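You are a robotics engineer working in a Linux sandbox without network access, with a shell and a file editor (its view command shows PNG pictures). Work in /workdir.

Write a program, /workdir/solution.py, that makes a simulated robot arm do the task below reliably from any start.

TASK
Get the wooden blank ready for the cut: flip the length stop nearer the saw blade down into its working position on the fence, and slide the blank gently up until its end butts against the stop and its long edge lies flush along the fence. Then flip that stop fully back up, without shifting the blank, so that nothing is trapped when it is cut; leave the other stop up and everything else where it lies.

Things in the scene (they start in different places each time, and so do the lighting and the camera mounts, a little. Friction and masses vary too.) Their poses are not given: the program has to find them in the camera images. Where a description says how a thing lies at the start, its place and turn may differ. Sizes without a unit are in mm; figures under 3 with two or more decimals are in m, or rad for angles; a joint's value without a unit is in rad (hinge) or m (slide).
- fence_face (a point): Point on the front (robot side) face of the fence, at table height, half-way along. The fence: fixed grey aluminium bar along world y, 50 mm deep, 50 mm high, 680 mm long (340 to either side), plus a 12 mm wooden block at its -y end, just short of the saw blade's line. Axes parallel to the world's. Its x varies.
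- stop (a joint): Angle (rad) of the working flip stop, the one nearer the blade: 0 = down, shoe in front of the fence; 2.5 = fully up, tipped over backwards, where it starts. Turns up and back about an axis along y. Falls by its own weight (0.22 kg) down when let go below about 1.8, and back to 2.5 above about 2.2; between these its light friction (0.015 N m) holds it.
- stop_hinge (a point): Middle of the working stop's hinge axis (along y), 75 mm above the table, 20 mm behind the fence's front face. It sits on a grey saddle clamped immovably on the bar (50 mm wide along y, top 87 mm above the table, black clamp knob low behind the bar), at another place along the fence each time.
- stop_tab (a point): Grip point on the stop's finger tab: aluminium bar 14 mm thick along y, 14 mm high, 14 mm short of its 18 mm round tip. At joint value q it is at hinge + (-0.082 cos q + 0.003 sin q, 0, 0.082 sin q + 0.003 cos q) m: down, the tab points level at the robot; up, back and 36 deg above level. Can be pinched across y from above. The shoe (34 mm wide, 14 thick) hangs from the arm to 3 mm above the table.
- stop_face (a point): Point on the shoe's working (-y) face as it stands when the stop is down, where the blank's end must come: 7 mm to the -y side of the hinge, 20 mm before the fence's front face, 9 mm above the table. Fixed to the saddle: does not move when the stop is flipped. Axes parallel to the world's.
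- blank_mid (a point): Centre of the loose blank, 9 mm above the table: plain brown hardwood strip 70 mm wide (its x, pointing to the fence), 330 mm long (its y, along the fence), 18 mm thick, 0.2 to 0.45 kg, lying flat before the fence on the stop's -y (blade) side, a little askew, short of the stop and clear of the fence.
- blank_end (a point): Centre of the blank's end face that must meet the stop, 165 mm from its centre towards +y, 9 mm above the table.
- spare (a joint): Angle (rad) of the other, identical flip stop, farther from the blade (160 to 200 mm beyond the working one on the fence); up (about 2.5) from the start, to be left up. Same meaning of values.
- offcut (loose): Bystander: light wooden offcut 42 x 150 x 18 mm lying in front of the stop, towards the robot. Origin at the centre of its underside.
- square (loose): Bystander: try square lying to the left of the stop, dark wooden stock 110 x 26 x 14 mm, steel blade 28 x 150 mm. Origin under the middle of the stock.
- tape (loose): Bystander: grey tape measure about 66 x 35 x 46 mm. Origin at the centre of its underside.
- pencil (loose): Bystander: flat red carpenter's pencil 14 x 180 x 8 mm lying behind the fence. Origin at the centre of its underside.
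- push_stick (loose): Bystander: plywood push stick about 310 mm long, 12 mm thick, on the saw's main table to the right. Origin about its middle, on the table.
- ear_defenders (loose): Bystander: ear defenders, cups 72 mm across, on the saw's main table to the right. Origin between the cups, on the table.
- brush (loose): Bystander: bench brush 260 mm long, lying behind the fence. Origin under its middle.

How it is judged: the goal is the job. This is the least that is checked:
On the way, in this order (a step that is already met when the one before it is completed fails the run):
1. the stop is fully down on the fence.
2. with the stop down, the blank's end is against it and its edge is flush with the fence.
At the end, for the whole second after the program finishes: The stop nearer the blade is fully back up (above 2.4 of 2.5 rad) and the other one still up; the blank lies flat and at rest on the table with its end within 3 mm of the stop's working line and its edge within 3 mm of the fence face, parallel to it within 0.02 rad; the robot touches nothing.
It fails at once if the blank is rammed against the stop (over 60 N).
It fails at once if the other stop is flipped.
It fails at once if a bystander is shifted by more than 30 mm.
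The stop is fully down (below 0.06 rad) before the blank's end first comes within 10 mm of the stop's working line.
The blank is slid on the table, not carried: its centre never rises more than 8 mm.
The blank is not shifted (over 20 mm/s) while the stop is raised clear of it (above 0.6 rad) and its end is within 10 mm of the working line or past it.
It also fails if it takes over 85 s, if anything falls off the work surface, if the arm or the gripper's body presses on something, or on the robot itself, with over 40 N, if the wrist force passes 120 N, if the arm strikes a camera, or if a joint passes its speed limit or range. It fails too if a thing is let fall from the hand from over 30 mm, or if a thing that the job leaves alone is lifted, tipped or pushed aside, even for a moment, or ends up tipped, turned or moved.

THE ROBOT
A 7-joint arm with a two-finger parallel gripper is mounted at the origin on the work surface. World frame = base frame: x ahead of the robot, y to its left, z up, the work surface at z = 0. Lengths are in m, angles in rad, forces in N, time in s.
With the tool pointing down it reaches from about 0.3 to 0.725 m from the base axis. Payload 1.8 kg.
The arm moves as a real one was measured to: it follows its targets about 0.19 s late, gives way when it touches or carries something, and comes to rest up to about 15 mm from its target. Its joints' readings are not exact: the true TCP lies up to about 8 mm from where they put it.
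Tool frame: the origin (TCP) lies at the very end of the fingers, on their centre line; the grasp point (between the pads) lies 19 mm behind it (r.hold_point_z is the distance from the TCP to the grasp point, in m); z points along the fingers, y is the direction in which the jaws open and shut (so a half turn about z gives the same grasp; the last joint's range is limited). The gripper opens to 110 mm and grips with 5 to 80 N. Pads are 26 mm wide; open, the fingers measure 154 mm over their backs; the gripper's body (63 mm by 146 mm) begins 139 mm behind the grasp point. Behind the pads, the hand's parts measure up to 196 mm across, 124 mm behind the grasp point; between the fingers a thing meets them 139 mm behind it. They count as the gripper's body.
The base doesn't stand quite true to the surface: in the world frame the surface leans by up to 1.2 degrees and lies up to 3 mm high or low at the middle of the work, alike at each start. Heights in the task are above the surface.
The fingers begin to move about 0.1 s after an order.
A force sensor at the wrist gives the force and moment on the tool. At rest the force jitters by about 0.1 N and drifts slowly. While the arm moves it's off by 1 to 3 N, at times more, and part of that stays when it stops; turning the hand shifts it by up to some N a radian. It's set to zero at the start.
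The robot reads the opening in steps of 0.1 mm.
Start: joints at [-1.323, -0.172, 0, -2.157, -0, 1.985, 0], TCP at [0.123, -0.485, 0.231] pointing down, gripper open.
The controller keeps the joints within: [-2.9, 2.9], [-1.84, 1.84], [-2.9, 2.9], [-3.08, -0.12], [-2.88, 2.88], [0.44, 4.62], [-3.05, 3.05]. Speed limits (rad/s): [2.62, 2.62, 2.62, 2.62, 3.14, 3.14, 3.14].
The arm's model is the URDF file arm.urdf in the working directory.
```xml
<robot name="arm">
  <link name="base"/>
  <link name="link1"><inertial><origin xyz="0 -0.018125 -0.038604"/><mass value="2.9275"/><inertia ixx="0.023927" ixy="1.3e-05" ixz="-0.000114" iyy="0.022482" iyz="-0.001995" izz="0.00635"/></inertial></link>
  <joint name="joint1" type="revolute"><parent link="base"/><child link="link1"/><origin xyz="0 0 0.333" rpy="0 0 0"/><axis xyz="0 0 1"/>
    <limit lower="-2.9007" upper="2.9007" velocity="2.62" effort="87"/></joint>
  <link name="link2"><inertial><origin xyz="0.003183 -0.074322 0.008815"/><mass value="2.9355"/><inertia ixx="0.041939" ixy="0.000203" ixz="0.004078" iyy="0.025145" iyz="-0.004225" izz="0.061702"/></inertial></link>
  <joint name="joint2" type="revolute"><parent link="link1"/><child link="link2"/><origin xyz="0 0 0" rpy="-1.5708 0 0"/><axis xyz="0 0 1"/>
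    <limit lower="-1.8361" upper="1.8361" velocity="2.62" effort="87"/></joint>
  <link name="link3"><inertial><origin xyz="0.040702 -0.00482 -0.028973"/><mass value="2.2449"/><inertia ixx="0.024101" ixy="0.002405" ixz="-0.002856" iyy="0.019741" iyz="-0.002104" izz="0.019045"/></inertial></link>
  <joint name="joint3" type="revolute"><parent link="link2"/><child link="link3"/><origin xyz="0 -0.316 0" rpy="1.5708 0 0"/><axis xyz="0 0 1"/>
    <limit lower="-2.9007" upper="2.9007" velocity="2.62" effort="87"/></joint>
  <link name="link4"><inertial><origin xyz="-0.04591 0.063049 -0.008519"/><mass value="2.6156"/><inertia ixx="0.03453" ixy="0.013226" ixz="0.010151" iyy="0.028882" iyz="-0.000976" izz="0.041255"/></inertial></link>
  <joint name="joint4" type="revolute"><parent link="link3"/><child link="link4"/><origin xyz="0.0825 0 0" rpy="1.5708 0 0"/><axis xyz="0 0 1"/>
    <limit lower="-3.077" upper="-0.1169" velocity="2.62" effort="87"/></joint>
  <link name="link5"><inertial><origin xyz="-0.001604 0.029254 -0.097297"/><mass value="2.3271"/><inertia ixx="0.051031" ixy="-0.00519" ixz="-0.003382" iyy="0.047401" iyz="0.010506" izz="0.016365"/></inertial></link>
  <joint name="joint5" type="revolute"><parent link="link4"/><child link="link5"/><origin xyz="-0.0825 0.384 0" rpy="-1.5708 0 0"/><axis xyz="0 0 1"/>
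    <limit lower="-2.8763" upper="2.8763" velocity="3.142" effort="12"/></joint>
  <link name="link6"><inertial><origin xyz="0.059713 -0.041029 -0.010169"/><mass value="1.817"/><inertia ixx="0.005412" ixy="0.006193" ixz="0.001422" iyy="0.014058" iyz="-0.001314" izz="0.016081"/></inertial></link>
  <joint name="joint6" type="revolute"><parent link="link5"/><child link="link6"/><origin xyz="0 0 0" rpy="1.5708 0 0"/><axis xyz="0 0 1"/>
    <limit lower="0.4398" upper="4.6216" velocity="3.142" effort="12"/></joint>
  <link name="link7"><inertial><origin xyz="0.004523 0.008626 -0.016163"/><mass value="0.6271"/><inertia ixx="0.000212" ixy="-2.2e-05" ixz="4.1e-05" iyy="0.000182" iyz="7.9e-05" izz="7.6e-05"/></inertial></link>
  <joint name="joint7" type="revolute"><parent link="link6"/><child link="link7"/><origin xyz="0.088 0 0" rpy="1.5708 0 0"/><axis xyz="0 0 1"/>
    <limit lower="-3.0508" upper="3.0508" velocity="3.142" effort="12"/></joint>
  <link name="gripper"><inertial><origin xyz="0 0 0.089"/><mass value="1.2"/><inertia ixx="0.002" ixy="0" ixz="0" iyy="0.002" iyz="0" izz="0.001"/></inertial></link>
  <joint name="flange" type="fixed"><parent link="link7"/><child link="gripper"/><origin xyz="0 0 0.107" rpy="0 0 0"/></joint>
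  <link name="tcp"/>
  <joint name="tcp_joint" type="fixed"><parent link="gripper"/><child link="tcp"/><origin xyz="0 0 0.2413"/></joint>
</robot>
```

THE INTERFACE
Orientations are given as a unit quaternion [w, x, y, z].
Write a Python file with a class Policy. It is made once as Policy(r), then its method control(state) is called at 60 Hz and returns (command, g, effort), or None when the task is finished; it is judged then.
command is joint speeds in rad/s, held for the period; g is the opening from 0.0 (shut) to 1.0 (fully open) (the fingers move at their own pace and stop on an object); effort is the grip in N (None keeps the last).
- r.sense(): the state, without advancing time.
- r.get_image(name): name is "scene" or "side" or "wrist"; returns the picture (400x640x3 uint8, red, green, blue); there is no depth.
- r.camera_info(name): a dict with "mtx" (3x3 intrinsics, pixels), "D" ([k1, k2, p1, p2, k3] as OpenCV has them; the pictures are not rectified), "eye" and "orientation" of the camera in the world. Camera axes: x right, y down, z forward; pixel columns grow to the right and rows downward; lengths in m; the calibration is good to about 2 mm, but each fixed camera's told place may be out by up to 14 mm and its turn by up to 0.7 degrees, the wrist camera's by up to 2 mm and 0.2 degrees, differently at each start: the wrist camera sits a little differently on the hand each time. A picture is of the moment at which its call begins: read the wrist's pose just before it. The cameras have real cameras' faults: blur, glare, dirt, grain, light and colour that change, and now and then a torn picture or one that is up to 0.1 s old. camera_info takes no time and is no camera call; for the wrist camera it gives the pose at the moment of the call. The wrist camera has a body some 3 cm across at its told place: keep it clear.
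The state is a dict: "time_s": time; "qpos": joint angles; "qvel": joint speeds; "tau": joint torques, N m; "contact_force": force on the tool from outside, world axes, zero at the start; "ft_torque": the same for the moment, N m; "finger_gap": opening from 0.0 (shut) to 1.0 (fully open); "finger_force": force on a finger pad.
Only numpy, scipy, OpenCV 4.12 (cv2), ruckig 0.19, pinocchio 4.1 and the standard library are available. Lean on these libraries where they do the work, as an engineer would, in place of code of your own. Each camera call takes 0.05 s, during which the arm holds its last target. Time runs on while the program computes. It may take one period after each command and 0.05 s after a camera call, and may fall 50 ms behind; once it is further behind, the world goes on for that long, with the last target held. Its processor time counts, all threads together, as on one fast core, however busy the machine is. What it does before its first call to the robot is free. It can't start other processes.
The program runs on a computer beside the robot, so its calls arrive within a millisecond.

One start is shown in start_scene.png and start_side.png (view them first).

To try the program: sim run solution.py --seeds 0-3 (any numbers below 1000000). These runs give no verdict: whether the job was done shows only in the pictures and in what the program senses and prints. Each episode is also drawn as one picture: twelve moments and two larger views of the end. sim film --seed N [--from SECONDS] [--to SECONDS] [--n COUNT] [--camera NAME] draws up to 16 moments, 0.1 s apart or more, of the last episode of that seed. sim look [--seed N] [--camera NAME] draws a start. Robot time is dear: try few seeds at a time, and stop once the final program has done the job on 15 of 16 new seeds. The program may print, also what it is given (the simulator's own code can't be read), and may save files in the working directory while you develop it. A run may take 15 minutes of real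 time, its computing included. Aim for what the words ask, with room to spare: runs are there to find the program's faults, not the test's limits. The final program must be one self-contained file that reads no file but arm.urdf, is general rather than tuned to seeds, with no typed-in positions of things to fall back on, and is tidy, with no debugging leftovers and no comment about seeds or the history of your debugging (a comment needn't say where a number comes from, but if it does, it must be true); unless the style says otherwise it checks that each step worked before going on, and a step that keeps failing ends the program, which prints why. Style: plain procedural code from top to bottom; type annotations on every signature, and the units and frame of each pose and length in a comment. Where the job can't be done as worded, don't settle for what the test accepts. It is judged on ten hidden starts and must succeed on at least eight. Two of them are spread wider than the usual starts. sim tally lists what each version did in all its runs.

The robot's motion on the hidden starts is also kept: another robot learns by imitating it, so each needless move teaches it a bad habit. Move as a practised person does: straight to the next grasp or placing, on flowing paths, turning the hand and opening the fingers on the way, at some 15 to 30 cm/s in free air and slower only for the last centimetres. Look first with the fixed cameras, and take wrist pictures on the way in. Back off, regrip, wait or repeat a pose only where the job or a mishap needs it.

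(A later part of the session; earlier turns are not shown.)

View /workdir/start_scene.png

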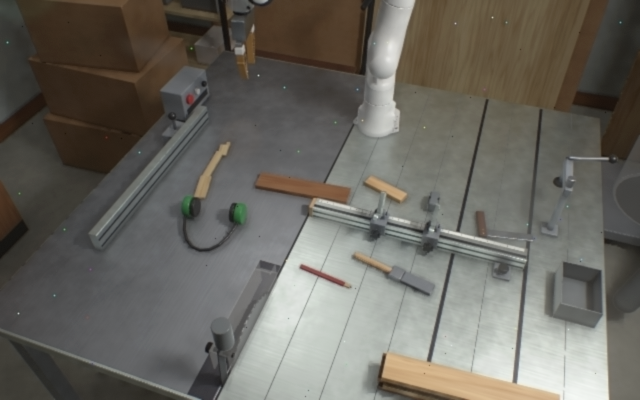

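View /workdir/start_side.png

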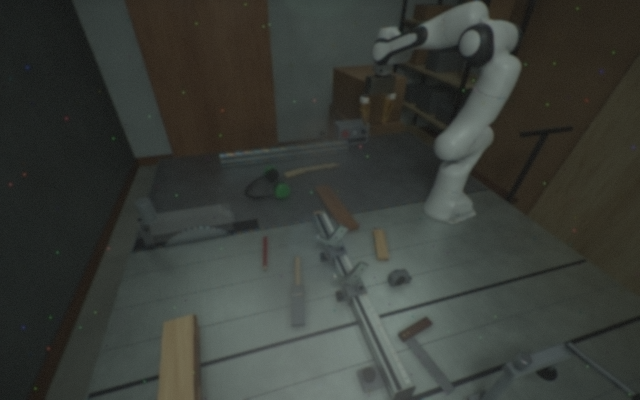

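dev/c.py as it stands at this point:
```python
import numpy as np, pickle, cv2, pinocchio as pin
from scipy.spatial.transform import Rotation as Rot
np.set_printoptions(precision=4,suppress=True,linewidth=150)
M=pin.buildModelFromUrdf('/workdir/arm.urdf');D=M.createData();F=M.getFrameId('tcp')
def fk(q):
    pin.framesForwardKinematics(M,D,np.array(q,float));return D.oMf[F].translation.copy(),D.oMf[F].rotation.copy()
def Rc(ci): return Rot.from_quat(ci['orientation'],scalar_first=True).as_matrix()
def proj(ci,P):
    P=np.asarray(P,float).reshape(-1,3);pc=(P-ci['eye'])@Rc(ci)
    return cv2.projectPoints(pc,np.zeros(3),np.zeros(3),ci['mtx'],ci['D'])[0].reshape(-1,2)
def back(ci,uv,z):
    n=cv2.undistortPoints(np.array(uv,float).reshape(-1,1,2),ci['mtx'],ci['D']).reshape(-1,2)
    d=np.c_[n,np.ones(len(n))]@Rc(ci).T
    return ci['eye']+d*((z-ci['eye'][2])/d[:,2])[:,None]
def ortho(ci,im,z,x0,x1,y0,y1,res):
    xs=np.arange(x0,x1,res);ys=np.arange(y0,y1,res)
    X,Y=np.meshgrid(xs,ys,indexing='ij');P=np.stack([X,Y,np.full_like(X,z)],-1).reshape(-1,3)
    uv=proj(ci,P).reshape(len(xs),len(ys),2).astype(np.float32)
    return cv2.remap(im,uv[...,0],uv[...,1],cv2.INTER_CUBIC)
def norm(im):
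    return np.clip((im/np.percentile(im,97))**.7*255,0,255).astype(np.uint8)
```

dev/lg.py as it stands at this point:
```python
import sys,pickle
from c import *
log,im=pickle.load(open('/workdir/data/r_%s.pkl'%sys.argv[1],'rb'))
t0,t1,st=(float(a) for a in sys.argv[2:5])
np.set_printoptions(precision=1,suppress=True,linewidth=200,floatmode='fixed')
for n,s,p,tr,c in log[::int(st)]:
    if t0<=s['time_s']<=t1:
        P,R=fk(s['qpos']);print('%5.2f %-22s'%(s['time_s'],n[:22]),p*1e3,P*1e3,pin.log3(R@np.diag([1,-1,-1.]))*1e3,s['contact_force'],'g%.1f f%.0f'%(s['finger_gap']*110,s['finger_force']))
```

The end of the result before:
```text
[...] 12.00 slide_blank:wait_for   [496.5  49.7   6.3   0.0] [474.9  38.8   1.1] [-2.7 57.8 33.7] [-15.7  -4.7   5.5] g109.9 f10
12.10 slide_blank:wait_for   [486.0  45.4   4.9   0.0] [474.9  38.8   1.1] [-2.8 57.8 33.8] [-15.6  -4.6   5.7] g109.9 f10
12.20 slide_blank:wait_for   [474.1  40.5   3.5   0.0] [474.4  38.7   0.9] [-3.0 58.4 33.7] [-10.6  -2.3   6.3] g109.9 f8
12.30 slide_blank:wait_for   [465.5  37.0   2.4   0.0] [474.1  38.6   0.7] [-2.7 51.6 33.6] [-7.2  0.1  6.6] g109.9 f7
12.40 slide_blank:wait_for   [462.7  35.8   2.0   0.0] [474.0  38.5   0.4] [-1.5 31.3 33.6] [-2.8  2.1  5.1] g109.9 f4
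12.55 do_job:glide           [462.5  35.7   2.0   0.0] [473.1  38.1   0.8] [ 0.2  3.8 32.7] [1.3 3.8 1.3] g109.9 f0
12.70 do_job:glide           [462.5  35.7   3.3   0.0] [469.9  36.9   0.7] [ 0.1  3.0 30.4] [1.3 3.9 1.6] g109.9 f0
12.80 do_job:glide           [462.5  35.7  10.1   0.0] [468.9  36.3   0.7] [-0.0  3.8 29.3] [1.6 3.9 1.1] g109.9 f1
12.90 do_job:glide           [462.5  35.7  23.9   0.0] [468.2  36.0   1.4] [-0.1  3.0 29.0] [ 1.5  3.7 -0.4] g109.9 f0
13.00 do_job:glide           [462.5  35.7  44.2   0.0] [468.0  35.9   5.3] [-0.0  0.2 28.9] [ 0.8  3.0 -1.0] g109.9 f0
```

```bash
cd /workdir/dev; cat > ph.py <<'E'
import sys,pickle
from c import *
for k in sys.argv[1:]:
    log,im=pickle.load(open('/workdir/data/r_%s.pkl'%k,'rb'))
    t=np.array([l[1]['time_s'] for l in log]);P=np.array([fk(l[1]['qpos'])[0] for l in log]);Fo=np.array([l[1]['contact_force'] for l in log])
    f0=Fo[np.searchsorted(t,4.0)];Fn=np.linalg.norm(Fo-f0,axis=1)
    tt=np.arange(0,t[-1],.2);I=lambda x:np.stack([np.interp(x,t,P[:,j]) for j in range(3)],1)
    v=np.linalg.norm(I(tt+.2)-I(tt),axis=1)/.2
    print(k,'v',' '.join('%d'%(x*100) for x in v))
    print(k,'F',' '.join('%d'%Fn[(t>=x)&(t<x+.2)].max(initial=0) for x in tt))
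E
python3 ph.py 22410 34789 26374; python3 lg.py 34789 13 20 6; cd ..; sim film --seed 3 --from 8 --to 19 --n 16 --camera side
```

View /workdir/pics/film_20_3.png

```text
22410 v 0 1 12 28 28 27 28 28 27 27 28 28 27 27 28 27 19 12 4 7 19 17 1 0 1 9 15 13 14 17 16 7 3 3 2 2 13 19 11 27 27 25 18 16 16 4 8 8 7 8 4 0 0 2 10 11 4 1 4 1 0 0 1 1 2 15 27 20 25 16 5 13 9 0 0 5 15 16 9 16 16 13 7 2 2 2 2 17 14
22410 F 3 4 5 5 4 4 3 3 3 2 2 3 3 2 1 2 3 1 1 0 1 3 11 5 4 7 7 6 5 6 5 2 2 16 11 2 3 1 2 2 2 1 1 1 2 5 1 1 0 1 6 9 16 20 21 21 17 18 18 19 19 12 5 1 2 2 2 3 1 2 1 1 3 10 3 7 7 7 6 6 5 5 4 3 13 15 3 3 1
34789 v 0 1 13 28 28 26 28 27 26 27 28 28 27 27 28 20 10 3 8 20 15 0 0 1 9 15 14 13 18 16 6 3 4 1 3 8 20 9 25 29 26 24 15 18 13 2 9 7 7 7 0 0 1 8 10 9 8 3 1 3 0 2 1 0 1 2 6 22 24 22 23 8 8 14 3 0 1 10 17 12 12 17 14 9 4 2 1 4 7 20 5
34789 F 0 0 2 1 3 2 1 1 1 1 2 2 1 2 1 2 1 1 2 2 2 10 3 5 6 6 4 6 8 5 3 4 3 17 1 3 2 2 3 1 1 2 2 1 2 2 4 2 2 7 8 16 22 24 26 24 24 24 24 24 25 26 26 18 8 1 2 3 3 3 3 2 2 2 2 13 5 6 6 7 7 6 7 5 4 4 18 1 2 2 2
26374 v 0 0 8 25 29 26 28 28 26 27 29 27 28 28 26 18 14 9 17 16 2 1 1 9 15 12 14 17 18 8 2 4 1 3 8 20 10 25 29 25 20 17 18 6 7 9 6 0 0 2 8 11 9 3 1 4 2 0 0 0 2 5 20 25 22 24 9 7 15 5 0 1 9 17 12 11 17 15 11 4 2 1 4 7 20 5
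26374 F 2 2 2 2 4 4 3 2 3 2 3 3 3 3 2 2 3 3 3 1 2 10 2 4 4 6 8 10 9 5 5 5 18 2 1 3 4 4 2 2 3 3 1 1 4 3 10 10 17 24 27 27 25 23 23 23 21 21 18 7 2 1 1 4 4 3 2 4 3 1 6 4 4 4 6 7 7 7 6 6 6 16 5 1 4 5
13.05 do_job:glide           [435.1 -15.2   4.8   0.0] [443.5 -11.7   0.1] [ 0.7  4.7 20.9] [-1.2  0.2  0.2] g109.9 f0
13.15 do_job:glide           [435.1 -15.2  13.9   0.0] [441.8 -13.9   0.2] [ 0.6  5.4 21.2] [-0.8 -0.1 -0.3] g109.9 f0
13.25 do_job:glide           [435.1 -15.2  30.0   0.0] [441.5 -15.0   1.9] [ 0.5  2.4 23.3] [-1.6 -0.3 -1.1] g109.9 f0
13.35 do_job:glide           [435.2 -15.1  51.9   0.0] [441.5 -15.1   8.5] [ 0.7  0.2 24.4] [-0.9 -0.4 -0.7] g109.9 f0
13.45 do_job:glide           [435.7 -13.3  75.1   0.0] [438.8 -14.8  22.7] [ 1.5  6.1 24.5] [-1.0 -0.1 -1.7] g108.4 f0
13.55 do_job:glide           [437.7  -5.6  94.6   0.0] [438.2 -14.6  45.6] [ 2.3  9.1 24.6] [-2.4 -0.9 -2.4] g77.8 f0
13.65 do_job:glide           [441.6   8.8 107.4   0.0] [441.1 -13.3  73.1] [ 2.3  1.7 27.7] [-0.4 -1.0 -0.1] g53.8 f0
13.75 do_job:glide           [447.1  29.6 113.2   0.0] [445.0  -7.9  97.2] [  0.1 -10.4  35.9] [-1.5 -2.5  2.8] g50.5 f0
13.85 do_job:glide           [453.5  53.5 114.1   0.0] [448.1   5.1 111.8] [ -3.7 -18.9  38.3] [-1.6 -2.7  1.5] g50.0 f0
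13.95 do_job:glide           [459.4  75.6 114.1   0.0] [451.1  27.4 116.3] [ -5.3 -22.0  38.8] [-1.7 -0.8  0.9] g50.0 f0
14.05 do_job:glide           [463.8  91.7 114.1   0.0] [454.2  53.8 115.5] [ -5.0 -20.9  41.1] [-3.3  1.5  0.9] g50.0 f0
14.15 lower_onto_ta:wait_for [466.3 101.2 113.3   0.0] [458.5  77.2 113.6] [ -4.2 -17.4  43.4] [-2.4  1.2  0.1] g50.0 f0
14.25 lower_onto_ta:wait_for [467.1 104.2 107.6   0.0] [463.7  92.7 112.7] [ -2.3 -14.3  42.9] [-1.3  1.5 -0.6] g50.0 f0
14.35 arrive:wait_for        [467.1 104.4  95.5   0.0] [468.2 100.2 111.6] [ -0.5 -13.0  40.9] [-0.1  1.1  0.3] g50.0 f0
14.45 arrive:wait_for        [467.1 104.4  80.4   0.0] [467.8 101.5 107.4] [-0.4 -4.4 38.3] [-1.2  0.8  0.4] g50.0 f0
14.55 arrive:wait_for        [467.1 104.4  67.3   0.0] [465.9 100.6  98.6] [-0.3  6.1 35.5] [-1.3 -0.2  0.8] g50.0 f0
14.65 arrive:wait_for        [467.1 104.4  60.5   0.0] [467.5 101.4  85.0] [ 2.3  3.3 34.1] [-0.6 -1.0  0.7] g50.0 f0
14.75 arrive:wait_for        [467.1 104.4  59.1   0.0] [467.4 103.1  69.4] [ 4.0  3.9 34.2] [-1.1  1.1 -0.7] g50.0 f0
14.85 swing_stop:wait_for    [467.1 104.4  59.1   0.0] [465.0 104.3  58.1] [ 3.4 12.9 34.7] [-1.8 -0.5 -1.3] g50.0 f0
14.95 swing_stop:wait_for    [467.1 104.4  59.1   0.0] [463.9 104.7  54.7] [ 2.9 17.2 34.4] [-1.3  0.3 -1.3] g35.8 f0
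15.05 swing_stop             [467.0 104.3  59.8   0.0] [464.9 103.2  55.6] [ 1.2 14.6 33.8] [-5.8  5.6 -1.3] g12.3 f15
15.15 swing_stop             [467.1 104.3  64.2   0.0] [464.9 103.5  55.6] [ 1.2 14.5 33.9] [-4.0  0.7 -1.0] g12.2 f15
15.25 swing_stop             [468.1 104.2  72.6   0.0] [464.9 103.6  55.7] [ 1.2 14.3 34.0] [-4.2 -0.2 -1.5] g12.2 f15
15.35 swing_stop             [471.2 104.2  84.8   0.0] [465.1 103.6  57.0] [ 1.3 13.2 34.0] [-4.2 -0.2 -2.6] g12.2 f15
15.45 swing_stop             [477.3 104.2  98.1   0.0] [465.5 103.5  62.2] [ 1.3 12.0 33.8] [-3.8 -0.2 -4.3] g12.2 f15
15.55 swing_stop             [485.9 104.2 110.0   0.0] [467.4 103.3  72.9] [ 0.7 14.7 32.6] [-3.0 -0.4 -5.6] g12.2 f15
15.65 swing_stop             [496.4 104.2 120.3   0.0] [472.8 103.0  88.1] [ 0.4 15.8 29.7] [-2.8 -0.6 -3.7] g12.3 f15
15.75 swing_stop             [508.7 104.0 128.4   0.0] [482.2 102.7 103.8] [ 1.8 10.4 25.1] [-3.3 -1.8 -3.8] g12.5 f15
15.85 swing_stop             [522.4 103.9 134.0   0.0] [493.4 102.5 116.5] [ 3.9  1.3 20.1] [-2.0 -1.7 -6.9] g12.6 f15
15.95 swing_stop             [537.0 103.7 137.1   0.0] [503.1 102.2 124.4] [ 4.5 -0.1 18.7] [-3.3 -1.5 -4.9] g12.6 f15
16.05 swing_stop             [551.7 103.5 137.8   0.0] [510.6 102.1 128.9] [ 2.7 11.1 20.0] [-7.2 -2.3 -2.4] g12.8 f15
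16.15 swing_stop             [566.2 103.3 136.0   0.0] [521.7 101.9 133.6] [ 1.7 17.1 20.8] [-7.4 -2.6 -0.4] g12.8 f15
16.25 swing_stop             [580.1 103.0 131.7   0.0] [538.4 101.7 137.5] [ 2.6 10.3 20.4] [-6.0 -2.5  1.6] g12.8 f15
16.35 swing_stop             [593.1 102.8 125.0   0.0] [556.2 101.5 137.9] [ 3.6  1.9 20.0] [-5.7 -2.5  2.1] g12.8 f15
16.45 swing_stop             [603.1 102.6 117.7   0.0] [572.4 101.5 134.9] [ 3.8 -2.5 19.9] [-4.9 -1.8  3.7] g12.8 f15
16.55 swing_stop             [609.4 102.4 111.8   0.0] [586.5 101.4 129.2] [ 3.5 -3.6 20.0] [-3.0 -2.0  4.4] g12.8 f15
16.65 swing_stop             [613.5 102.3 107.5   0.0] [597.6 101.4 122.4] [ 2.8 -1.8 20.2] [-2.3 -1.6  5.1] g12.8 f15
16.75 swing_stop             [616.3 102.1 104.4   0.0] [605.2 101.5 116.0] [ 2.0  1.0 20.3] [-0.7 -1.6  4.2] g12.6 f15
16.85 swing_stop             [618.6 102.0 101.6   0.0] [609.9 101.5 111.3] [ 1.4  3.6 20.4] [-0.8 -0.8  3.8] g12.6 f15
16.95 swing_stop             [620.7 102.0  98.6   0.0] [612.5 101.5 108.4] [ 1.0  5.4 20.5] [-1.2 -0.5  4.4] g12.5 f15
17.05 swing_stop             [622.7 101.9  95.6   0.0] [614.1 101.4 106.5] [ 0.8  6.4 20.5] [-1.2 -0.5  4.3] g12.5 f15
17.15 swing_stop             [624.5 101.9  92.4   0.0] [615.7 101.5 104.4] [ 0.7  6.2 20.6] [-1.2 -0.3  3.8] g12.5 f15
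17.25 swing_stop             [626.2 101.9  89.2   0.0] [618.0 101.5 101.4] [ 0.8  4.9 20.6] [-1.1 -0.9  3.5] g12.5 f15
17.35 swing_stop:wait_for    [626.4 101.9  89.1   0.0] [619.0 101.5 100.2] [ 0.7  5.7 20.9] [-8.5 -1.2 10.7] g12.5 f15
17.45 arrive:wait_for        [625.7 102.1  93.7   0.0] [620.0 101.7  98.9] [ 0.9  3.9 20.9] [-1.1 -0.0  0.5] g26.7 f0
17.55 arrive:wait_for        [624.1 102.5 105.0   0.0] [621.4 101.8  93.2] [ 0.7  4.4 21.0] [-1.3 -0.1 -0.4] g46.9 f0
17.65 arrive:wait_for        [621.8 103.1 121.4   0.0] [622.2 102.0  89.9] [ 0.2  7.3 21.9] [-1.0 -0.2 -2.1] g49.6 f0
17.75 arrive:wait_for        [619.4 103.7 138.4   0.0] [627.3 102.9  95.9] [ 1.8 -3.2 23.1] [-0.2 -0.4 -1.9] g49.9 f0
17.85 arrive:wait_for        [617.6 104.1 151.0   0.0] [630.2 104.0 111.9] [ 3.1 -8.2 23.9] [-1.5  1.3 -1.1] g50.0 f0
17.95 arrive:wait_for        [616.8 104.4 156.9   0.0] [628.1 104.7 133.9] [ 3.8 -7.3 25.4] [-1.2  0.2  0.1] g50.0 f0
18.05 arrive:wait_for        [616.6 104.4 157.8   0.0] [625.0 105.3 153.3] [  5.1 -11.4  26.9] [-1.9 -0.0  1.5] g50.0 f0
picture: /workdir/pics/part_0_3.png
```

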